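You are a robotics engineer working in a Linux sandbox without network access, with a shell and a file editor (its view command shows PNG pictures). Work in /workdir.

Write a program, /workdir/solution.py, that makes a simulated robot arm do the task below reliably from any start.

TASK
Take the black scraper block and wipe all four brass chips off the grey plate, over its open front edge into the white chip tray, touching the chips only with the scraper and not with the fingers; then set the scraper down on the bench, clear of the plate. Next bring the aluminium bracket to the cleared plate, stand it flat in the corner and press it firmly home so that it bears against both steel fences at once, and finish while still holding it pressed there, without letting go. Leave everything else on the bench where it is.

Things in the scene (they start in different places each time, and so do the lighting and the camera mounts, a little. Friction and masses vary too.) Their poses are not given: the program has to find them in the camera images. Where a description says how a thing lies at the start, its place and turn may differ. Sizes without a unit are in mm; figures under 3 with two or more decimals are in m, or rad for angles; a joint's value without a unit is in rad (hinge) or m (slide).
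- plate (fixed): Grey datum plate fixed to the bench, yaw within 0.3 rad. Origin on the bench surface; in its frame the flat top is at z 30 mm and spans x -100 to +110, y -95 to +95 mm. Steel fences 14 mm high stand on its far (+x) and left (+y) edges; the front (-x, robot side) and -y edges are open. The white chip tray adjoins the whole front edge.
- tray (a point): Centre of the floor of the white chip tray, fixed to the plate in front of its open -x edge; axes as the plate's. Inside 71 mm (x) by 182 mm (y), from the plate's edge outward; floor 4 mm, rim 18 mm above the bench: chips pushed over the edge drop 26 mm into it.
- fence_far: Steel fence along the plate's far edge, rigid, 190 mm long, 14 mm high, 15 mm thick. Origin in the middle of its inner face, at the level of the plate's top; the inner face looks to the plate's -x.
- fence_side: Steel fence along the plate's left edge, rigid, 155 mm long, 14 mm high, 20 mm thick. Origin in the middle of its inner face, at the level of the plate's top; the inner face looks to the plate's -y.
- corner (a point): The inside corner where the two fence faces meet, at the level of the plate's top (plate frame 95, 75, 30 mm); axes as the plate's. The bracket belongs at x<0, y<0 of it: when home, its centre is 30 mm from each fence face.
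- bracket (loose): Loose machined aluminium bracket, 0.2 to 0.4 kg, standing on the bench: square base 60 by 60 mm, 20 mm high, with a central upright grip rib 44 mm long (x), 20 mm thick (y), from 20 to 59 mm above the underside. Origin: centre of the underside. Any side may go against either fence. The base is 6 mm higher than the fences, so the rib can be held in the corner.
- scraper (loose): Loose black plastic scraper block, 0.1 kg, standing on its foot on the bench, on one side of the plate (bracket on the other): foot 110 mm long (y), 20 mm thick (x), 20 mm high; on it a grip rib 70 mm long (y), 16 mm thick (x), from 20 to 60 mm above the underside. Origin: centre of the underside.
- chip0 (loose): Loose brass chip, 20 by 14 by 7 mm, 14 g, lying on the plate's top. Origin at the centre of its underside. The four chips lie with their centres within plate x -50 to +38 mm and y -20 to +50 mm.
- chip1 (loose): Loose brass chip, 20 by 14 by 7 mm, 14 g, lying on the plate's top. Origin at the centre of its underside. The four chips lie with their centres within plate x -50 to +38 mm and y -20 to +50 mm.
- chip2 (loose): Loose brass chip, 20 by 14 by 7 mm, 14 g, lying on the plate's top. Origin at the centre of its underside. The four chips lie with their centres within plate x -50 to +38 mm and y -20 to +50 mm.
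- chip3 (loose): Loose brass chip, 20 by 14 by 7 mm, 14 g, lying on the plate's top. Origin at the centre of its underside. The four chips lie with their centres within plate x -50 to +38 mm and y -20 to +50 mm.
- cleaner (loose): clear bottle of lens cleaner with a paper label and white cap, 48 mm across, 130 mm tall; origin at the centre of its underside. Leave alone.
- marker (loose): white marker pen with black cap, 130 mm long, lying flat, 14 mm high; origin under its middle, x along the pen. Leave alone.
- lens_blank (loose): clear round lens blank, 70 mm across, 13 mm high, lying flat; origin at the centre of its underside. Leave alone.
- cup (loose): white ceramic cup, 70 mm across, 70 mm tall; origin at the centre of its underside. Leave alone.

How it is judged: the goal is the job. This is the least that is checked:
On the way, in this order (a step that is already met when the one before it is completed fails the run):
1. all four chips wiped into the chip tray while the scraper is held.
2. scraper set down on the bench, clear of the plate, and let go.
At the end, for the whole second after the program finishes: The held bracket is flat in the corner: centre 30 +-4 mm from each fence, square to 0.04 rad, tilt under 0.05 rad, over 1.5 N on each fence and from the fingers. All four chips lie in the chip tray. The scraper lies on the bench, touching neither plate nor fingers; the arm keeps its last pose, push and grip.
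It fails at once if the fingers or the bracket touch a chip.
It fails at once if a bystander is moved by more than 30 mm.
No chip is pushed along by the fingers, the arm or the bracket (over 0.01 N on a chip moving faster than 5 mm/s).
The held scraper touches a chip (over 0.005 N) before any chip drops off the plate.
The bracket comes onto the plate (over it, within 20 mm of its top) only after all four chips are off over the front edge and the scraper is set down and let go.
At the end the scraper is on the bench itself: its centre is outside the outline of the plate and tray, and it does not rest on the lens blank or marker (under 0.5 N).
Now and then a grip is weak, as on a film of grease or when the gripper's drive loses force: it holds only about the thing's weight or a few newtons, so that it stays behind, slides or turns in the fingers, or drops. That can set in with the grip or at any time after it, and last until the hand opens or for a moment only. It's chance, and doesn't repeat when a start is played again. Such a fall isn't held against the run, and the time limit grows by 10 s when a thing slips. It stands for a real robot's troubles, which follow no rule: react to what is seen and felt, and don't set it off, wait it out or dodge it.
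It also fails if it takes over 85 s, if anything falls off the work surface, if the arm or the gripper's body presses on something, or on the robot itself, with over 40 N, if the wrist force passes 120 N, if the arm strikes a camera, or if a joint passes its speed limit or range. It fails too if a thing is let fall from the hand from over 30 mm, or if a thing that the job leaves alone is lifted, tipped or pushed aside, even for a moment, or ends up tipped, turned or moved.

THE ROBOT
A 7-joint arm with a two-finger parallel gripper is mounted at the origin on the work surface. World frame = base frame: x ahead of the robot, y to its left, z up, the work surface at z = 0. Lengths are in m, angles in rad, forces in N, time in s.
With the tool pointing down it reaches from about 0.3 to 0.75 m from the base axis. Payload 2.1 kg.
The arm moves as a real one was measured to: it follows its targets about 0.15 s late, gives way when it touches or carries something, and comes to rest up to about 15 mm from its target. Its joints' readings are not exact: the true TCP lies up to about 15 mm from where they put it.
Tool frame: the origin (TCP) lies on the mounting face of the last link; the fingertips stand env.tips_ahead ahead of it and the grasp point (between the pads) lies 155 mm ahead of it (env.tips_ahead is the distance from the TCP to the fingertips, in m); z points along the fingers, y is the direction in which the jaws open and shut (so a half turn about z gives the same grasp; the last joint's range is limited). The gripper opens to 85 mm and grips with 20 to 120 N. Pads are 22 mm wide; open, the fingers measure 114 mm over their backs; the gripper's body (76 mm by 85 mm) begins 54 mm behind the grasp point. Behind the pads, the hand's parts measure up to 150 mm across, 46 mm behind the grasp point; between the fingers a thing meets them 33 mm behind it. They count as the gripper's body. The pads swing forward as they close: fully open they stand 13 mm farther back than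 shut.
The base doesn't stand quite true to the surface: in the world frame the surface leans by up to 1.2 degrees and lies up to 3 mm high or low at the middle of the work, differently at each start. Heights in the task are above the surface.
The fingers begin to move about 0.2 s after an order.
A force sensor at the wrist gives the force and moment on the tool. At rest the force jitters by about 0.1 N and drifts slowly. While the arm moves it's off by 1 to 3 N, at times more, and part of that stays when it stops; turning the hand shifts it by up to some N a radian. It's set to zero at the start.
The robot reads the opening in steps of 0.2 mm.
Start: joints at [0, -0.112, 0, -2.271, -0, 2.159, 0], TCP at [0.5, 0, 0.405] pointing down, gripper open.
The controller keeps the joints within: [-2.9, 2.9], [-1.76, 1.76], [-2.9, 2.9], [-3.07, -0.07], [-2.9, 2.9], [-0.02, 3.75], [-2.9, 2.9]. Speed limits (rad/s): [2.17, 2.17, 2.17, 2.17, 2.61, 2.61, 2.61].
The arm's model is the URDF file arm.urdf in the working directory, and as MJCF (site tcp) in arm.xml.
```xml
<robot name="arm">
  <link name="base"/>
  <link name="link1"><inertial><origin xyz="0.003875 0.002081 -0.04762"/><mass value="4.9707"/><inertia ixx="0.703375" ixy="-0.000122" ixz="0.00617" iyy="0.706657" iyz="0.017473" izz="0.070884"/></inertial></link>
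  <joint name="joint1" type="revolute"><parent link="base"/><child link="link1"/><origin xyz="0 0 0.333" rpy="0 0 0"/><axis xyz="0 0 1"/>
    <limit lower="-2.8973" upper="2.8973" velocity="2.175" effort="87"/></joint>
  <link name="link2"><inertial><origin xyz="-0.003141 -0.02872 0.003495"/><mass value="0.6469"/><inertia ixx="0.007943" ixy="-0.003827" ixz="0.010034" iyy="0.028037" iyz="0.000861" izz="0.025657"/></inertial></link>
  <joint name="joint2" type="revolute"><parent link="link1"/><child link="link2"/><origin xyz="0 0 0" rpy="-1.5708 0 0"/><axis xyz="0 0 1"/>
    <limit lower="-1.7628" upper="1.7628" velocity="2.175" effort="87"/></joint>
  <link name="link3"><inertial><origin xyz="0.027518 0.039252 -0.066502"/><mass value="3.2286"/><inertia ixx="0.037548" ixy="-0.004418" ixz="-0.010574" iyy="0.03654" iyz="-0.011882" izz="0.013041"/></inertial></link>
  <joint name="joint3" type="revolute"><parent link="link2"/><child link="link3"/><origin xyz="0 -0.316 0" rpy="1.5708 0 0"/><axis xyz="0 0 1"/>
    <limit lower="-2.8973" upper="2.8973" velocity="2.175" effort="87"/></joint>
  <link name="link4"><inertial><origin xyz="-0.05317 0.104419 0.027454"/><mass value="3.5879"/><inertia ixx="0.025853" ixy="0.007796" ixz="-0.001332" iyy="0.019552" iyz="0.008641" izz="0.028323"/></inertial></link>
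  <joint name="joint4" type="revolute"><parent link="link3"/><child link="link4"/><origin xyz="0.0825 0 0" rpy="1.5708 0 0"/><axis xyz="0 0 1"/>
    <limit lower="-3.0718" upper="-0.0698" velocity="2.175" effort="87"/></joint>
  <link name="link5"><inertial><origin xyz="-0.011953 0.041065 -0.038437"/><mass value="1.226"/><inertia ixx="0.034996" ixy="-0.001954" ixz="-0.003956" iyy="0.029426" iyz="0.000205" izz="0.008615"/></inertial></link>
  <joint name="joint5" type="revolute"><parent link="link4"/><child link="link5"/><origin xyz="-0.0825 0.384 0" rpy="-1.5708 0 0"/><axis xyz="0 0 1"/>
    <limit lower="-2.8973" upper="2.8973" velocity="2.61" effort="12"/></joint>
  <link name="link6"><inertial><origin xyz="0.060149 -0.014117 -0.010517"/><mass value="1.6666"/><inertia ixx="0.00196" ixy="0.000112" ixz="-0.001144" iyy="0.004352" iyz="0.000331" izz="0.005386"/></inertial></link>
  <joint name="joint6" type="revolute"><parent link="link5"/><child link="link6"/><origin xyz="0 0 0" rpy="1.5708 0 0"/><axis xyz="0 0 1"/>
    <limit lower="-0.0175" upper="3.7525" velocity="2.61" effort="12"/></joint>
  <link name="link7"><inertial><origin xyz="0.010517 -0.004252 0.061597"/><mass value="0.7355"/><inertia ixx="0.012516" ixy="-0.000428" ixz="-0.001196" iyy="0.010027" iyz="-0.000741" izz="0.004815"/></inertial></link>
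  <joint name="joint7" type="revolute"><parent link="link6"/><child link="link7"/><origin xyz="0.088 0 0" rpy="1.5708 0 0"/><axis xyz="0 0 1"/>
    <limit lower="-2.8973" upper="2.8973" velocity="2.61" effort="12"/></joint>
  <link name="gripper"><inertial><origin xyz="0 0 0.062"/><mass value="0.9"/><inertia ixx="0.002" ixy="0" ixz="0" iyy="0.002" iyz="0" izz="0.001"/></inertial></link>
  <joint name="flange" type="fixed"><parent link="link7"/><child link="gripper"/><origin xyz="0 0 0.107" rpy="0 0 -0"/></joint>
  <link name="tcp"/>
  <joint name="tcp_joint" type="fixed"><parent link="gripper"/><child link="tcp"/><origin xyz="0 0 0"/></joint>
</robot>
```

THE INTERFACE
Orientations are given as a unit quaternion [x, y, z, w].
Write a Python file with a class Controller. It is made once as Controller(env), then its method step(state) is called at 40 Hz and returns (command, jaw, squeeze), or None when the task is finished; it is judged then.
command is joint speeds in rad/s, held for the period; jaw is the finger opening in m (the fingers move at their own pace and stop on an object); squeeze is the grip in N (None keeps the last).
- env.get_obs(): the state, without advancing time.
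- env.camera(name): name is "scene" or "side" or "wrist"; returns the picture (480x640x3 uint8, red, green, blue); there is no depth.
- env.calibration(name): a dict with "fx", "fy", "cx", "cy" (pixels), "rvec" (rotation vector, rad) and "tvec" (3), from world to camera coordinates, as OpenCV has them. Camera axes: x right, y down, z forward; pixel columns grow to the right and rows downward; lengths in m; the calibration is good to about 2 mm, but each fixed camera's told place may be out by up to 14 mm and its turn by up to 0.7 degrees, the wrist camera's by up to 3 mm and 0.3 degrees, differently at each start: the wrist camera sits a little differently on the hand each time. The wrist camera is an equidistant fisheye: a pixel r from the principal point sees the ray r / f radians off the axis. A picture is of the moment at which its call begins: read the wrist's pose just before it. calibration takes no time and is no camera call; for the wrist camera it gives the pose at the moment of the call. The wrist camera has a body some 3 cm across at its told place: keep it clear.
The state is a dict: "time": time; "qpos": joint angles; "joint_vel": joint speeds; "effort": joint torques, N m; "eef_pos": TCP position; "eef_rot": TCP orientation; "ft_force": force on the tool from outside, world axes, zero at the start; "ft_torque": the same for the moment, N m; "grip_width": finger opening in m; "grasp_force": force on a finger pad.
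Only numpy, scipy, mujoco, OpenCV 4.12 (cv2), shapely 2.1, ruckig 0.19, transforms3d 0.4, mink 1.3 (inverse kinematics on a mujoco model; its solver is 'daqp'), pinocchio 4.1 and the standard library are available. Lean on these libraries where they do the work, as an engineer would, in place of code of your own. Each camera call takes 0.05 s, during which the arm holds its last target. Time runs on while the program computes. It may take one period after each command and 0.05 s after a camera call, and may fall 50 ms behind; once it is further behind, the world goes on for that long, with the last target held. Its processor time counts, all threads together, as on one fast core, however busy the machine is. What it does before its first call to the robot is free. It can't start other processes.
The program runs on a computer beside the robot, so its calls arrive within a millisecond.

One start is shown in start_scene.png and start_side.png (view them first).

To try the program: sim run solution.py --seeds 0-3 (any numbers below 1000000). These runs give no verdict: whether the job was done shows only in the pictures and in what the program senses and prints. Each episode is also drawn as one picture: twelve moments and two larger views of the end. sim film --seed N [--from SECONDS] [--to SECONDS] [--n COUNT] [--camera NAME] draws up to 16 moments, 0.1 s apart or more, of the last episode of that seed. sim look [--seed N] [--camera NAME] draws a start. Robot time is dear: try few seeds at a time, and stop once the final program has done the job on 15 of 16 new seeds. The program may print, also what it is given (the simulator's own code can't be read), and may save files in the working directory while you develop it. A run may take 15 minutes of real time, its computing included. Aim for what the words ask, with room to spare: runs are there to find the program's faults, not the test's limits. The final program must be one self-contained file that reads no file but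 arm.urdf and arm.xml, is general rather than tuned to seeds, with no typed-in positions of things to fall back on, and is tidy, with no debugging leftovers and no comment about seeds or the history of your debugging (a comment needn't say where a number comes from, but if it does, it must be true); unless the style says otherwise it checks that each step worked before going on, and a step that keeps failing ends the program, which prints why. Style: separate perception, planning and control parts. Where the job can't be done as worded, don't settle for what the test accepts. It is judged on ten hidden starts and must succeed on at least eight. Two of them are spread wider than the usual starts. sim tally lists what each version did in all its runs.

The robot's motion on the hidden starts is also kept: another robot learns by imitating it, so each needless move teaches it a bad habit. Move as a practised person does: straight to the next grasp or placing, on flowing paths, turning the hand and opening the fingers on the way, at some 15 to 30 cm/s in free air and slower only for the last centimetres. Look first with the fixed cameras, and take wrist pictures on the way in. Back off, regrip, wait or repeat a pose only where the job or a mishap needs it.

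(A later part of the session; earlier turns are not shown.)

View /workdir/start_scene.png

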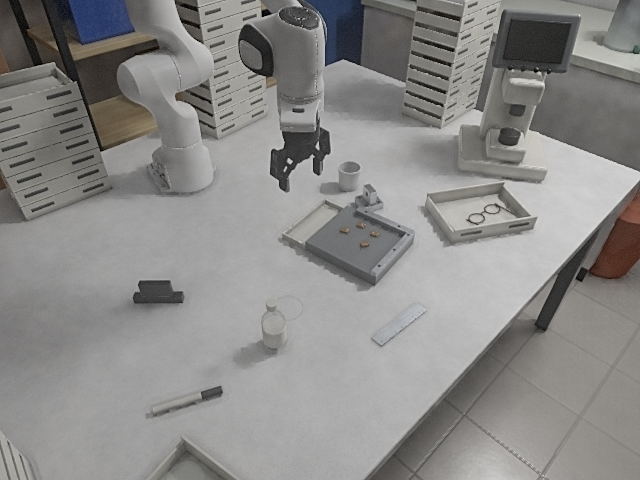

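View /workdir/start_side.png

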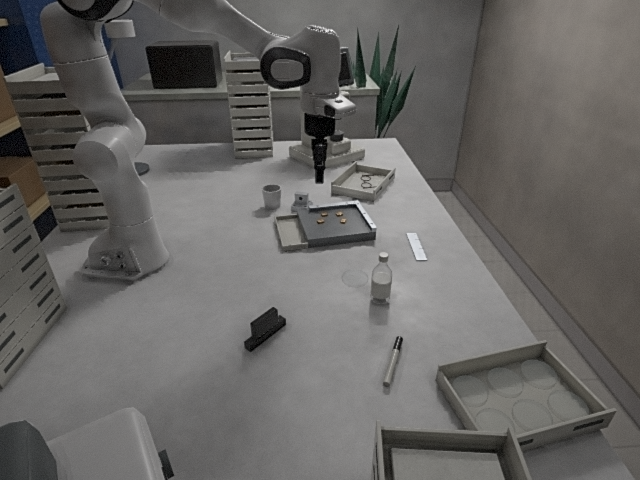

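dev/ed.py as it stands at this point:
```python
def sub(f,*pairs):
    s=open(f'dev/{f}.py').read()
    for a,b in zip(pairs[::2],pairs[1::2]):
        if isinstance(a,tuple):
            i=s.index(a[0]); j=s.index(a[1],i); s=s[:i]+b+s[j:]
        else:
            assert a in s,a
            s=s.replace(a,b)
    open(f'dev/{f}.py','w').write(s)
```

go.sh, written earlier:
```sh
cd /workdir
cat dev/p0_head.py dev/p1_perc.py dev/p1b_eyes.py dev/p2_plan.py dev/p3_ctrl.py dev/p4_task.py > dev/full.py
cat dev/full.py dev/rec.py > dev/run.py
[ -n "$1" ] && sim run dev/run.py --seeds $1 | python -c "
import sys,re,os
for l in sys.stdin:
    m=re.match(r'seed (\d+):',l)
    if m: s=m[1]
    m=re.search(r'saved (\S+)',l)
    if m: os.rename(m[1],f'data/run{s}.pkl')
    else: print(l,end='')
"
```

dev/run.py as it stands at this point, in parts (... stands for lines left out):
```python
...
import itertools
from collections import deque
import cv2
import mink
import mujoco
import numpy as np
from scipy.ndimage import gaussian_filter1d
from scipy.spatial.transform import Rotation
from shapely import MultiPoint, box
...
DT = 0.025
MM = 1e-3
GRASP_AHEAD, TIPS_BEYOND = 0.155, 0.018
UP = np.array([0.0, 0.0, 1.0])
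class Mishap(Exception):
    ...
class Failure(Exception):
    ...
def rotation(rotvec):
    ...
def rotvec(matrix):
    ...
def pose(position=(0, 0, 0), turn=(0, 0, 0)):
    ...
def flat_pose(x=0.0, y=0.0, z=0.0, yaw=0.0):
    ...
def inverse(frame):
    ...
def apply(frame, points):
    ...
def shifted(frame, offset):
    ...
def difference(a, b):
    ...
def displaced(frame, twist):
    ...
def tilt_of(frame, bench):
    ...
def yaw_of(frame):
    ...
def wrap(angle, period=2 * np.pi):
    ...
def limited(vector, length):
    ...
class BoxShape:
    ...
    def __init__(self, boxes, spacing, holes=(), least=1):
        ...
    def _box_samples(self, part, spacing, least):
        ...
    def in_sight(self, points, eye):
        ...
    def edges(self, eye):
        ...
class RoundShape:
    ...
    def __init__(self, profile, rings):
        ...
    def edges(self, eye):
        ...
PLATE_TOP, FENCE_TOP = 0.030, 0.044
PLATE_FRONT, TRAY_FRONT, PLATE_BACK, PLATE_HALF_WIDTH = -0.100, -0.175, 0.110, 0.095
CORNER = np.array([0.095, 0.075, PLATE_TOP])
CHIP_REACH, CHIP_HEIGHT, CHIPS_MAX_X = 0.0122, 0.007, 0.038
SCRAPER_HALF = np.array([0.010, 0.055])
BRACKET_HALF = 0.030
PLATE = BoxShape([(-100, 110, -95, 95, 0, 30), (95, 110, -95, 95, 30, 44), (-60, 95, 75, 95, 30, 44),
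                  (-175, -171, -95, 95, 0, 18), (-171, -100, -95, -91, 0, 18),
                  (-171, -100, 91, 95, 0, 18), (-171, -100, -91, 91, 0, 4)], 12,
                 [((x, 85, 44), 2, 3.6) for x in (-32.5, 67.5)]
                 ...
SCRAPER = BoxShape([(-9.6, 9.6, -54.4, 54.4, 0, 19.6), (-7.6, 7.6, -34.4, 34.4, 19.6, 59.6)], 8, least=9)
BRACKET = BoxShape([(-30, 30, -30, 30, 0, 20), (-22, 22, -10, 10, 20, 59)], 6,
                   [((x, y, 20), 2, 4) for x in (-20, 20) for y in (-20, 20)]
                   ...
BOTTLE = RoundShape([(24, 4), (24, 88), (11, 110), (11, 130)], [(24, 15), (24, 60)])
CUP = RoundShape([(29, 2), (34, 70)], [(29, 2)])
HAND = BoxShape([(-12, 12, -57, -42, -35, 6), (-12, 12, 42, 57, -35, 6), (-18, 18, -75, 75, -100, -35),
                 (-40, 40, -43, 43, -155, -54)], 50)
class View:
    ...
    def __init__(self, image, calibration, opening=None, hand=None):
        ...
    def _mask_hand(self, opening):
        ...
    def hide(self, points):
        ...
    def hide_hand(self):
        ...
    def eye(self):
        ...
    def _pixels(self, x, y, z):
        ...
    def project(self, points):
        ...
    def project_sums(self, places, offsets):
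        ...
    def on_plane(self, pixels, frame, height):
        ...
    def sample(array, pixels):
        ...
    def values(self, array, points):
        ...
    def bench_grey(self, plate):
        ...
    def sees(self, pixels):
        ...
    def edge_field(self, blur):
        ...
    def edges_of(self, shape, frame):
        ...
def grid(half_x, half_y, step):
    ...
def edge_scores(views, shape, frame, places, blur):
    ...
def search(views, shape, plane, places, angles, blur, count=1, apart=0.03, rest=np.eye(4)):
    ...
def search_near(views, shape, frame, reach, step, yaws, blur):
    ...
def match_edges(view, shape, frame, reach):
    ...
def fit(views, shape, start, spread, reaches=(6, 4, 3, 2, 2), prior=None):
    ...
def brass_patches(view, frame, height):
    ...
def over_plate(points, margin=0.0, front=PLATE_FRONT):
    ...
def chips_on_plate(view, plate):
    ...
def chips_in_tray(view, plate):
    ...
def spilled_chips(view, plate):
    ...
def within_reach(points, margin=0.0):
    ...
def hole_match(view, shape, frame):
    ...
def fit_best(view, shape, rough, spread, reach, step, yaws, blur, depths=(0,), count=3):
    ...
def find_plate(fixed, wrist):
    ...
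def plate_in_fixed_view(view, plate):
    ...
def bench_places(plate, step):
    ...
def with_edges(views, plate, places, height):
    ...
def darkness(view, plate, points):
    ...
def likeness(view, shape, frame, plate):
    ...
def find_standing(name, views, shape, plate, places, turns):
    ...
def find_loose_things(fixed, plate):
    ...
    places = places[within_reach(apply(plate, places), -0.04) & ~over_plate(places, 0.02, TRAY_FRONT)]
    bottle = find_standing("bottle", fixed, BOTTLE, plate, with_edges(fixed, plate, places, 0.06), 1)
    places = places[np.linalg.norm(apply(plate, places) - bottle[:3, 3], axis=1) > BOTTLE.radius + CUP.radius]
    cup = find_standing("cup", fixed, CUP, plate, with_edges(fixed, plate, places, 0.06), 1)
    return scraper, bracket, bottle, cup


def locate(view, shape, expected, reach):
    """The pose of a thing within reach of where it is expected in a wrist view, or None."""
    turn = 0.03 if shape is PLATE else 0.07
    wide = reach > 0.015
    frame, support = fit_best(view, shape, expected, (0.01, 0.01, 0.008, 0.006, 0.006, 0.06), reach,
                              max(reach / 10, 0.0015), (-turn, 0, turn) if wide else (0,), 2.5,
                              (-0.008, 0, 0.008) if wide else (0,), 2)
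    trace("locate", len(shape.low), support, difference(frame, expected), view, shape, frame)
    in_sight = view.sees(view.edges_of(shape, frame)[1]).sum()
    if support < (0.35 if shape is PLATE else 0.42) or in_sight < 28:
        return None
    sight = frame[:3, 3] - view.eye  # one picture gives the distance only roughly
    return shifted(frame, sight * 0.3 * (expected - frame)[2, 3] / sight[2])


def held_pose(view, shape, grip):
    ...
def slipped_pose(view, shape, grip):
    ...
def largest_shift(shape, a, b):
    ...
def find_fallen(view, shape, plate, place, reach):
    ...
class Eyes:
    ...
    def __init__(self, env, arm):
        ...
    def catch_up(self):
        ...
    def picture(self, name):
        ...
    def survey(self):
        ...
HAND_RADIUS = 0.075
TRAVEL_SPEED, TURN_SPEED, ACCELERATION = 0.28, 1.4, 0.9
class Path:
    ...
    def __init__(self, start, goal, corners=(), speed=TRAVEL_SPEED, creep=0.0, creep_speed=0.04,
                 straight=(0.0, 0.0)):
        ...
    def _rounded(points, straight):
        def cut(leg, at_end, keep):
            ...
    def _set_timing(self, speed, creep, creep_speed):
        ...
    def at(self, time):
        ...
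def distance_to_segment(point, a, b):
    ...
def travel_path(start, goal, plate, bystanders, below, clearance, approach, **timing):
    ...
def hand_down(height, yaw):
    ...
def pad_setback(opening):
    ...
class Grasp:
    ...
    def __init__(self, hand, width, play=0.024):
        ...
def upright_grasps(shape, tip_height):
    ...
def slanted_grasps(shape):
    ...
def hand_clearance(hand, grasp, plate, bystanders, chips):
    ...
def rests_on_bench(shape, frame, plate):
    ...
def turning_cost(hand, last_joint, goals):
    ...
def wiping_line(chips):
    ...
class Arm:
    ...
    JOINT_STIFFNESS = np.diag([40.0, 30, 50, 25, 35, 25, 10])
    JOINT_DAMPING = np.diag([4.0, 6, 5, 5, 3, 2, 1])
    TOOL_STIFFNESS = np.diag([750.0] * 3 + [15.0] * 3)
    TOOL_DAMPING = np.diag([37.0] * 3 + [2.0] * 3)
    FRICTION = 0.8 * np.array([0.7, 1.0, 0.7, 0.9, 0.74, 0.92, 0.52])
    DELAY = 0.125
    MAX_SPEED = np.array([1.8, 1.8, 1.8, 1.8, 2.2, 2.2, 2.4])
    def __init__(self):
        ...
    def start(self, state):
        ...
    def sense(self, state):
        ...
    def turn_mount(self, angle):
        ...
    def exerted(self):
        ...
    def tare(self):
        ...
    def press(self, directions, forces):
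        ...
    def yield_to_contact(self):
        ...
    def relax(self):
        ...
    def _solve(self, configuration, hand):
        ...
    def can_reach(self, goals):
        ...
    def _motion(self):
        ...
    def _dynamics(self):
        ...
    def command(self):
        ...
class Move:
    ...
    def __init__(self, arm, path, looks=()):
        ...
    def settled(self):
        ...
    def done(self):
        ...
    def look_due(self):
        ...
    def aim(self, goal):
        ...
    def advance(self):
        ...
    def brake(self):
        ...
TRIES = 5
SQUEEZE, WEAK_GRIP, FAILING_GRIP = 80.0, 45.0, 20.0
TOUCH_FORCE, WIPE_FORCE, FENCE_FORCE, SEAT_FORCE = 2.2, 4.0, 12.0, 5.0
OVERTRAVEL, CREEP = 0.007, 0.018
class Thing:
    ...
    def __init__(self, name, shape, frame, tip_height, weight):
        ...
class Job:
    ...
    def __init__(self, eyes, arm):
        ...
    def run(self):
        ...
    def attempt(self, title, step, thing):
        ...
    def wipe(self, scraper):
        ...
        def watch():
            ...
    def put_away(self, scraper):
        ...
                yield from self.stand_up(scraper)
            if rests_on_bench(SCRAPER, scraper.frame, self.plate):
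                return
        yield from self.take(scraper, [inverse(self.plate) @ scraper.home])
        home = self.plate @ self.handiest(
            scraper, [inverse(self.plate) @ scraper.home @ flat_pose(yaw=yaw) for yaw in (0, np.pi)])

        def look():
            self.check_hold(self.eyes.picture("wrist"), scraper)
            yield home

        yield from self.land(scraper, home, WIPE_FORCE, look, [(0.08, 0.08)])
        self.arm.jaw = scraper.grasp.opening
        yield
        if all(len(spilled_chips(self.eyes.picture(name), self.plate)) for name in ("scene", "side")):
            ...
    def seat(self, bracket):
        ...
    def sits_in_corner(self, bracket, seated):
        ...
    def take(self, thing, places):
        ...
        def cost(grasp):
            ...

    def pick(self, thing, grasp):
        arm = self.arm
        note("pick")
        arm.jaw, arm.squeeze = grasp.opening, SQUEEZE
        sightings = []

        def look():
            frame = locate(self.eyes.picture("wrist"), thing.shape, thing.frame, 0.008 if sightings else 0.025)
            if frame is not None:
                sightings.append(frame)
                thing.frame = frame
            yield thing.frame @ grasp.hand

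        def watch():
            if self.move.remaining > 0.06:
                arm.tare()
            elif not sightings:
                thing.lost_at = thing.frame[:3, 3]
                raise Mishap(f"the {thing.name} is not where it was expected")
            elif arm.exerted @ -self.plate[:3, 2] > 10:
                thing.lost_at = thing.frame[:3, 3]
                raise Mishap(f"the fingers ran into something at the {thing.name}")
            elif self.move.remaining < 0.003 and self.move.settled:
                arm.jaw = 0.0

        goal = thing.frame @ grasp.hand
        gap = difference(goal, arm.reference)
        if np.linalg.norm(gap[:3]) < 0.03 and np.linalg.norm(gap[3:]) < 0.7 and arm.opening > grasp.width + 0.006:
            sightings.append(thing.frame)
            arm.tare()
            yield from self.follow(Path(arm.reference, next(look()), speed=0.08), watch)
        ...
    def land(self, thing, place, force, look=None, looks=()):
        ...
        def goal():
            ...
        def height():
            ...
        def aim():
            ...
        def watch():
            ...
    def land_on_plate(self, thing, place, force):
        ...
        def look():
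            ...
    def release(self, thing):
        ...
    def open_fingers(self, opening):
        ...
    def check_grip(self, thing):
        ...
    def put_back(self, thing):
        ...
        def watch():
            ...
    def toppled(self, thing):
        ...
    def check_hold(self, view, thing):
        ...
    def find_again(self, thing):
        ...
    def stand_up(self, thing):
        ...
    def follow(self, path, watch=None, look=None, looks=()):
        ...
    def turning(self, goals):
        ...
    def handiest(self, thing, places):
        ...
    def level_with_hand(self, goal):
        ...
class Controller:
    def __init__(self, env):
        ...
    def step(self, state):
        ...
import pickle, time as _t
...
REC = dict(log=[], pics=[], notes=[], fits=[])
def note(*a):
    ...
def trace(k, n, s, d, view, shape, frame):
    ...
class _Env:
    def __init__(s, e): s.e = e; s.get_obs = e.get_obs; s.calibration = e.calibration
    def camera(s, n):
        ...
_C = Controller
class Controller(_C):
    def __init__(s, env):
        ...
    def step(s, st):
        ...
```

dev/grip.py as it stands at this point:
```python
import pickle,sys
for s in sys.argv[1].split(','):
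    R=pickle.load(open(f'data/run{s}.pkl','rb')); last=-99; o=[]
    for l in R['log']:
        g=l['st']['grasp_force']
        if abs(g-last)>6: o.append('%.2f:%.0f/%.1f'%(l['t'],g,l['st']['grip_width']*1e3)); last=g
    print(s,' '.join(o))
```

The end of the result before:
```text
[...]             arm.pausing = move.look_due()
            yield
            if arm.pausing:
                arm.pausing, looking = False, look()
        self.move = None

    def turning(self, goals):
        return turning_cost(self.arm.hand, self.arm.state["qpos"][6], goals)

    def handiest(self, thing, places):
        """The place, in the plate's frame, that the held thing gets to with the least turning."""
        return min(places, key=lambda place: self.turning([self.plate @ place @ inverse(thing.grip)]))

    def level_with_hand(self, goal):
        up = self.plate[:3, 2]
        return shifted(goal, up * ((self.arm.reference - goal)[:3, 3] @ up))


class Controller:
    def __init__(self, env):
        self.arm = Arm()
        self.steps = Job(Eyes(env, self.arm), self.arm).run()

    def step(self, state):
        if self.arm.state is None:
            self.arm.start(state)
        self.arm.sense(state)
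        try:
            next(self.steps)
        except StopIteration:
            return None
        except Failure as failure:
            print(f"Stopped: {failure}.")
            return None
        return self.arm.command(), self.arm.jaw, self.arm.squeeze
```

```bash
cd /workdir; cat > dev/t.py <<'E'
from ed import sub
sub('p1b_eyes','''def locate(view, shape, expected, reach):
    """The pose of a thing within reach of where it is expected in a wrist view, or None."""''','''def locate(view, shape, expected, reach, height_trust=0.3):
    """The pose of a thing within reach of where it is expected in a wrist view, or None. One
    picture gives the distance only roughly, so the expected height is trusted to some share."""''',
'''    sight = frame[:3, 3] - view.eye  # one picture gives the distance only roughly
    return shifted(frame, sight * 0.3 * (expected''','''    sight = frame[:3, 3] - view.eye
    return shifted(frame, sight * height_trust * (expected''')
sub('p4_task','''        def look():
            frame = locate(self.eyes.picture("wrist"), thing.shape, thing.frame, 0.008 if sightings else 0.025)
''','''        def look(height_trust=0.3):
            frame = locate(self.eyes.picture("wrist"), thing.shape, thing.frame,
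                           0.008 if sightings else 0.025, height_trust)
''','next(look()), speed=0.08','next(look(1.0)), speed=0.08')
E
python dev/t.py
cat > dev/inj.py <<'E'

# fault injection (development only): open the jaws for a moment
_C2 = Controller
class Controller(_C2):
    fired = None
    def step(s, st):
        r = super().step(st)
        if r is None: return r
        hits = [t for t, n in REC['notes'] if n == PHASE]
        if len(hits) > NTH and s.fired is None and st['time'] > hits[NTH] + AFTER:
            s.fired = st['time']; s.w = st['grip_width']; print('INJECT', s.fired, s.arm.hand[:3,3]*1e3)
        if s.fired is not None and st['time'] < s.fired + LONG:
            return r[0], s.w + 0.004, r[2]
        return r
E
cat > dev/inj.sh <<'E'
cd /workdir; bash dev/go.sh
(cat dev/run.py; echo "PHASE,NTH,AFTER,LONG='$2',$3,$4,${5:-0.3}"; cat dev/inj.py) > dev/runi.py
sim run dev/runi.py --seeds $1 | python -c "
import sys,re,os
for l in sys.stdin:
    m=re.match(r'seed (\d+):',l)
    if m: s=m[1]
    m=re.search(r'saved (\S+)',l)
    if m: os.rename(m[1],f'data/run{s}.pkl')
    else: print(l[:150].rstrip())
"
E
bash dev/inj.sh 3 carry 0 0.3
```

```text
seed 3: ran (7.62 s, 1.34 s of it while the program computed)
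  peaks (forces smoothed over 0.04 s; joint_speed as a share of its limit): {'wrist_N': 3.05, 'joint_speed': 0.69}
  printed:
    1.13 pick
       2.71 locate  sup 0.80 [ -4.8 -10.3  -3.   -1.2  -1.2 -49.7]
       3.08 locate  sup 0.79 [-1.1  1.2 -3.3  0.1  0.3  7.4]
    3.68 close
       3.86 held  sup 0.64 [ 1.3 -0.4 -0.3 -0.  -0.1  0. ]
    3.86 carry
    INJECT 4.1833 [ 616.1 -382.5   54.3]
    Trouble wiping the plate: the grip on the scraper gave way.
    4.41 mishap
    Trouble wiping the plate: the scraper slipped out of the fingers.
    4.76 mishap
    5.01 find
       5.81 fallen  sup 0.77 [  -3.6 -493.5    6.4   24.5 1629.3  -55.1  595.3]
    Stopped: the scraper has toppled where the hand cannot stand it up.
seed 3 drawn, picture: /workdir/pics/film_85_3.png
1 run
```

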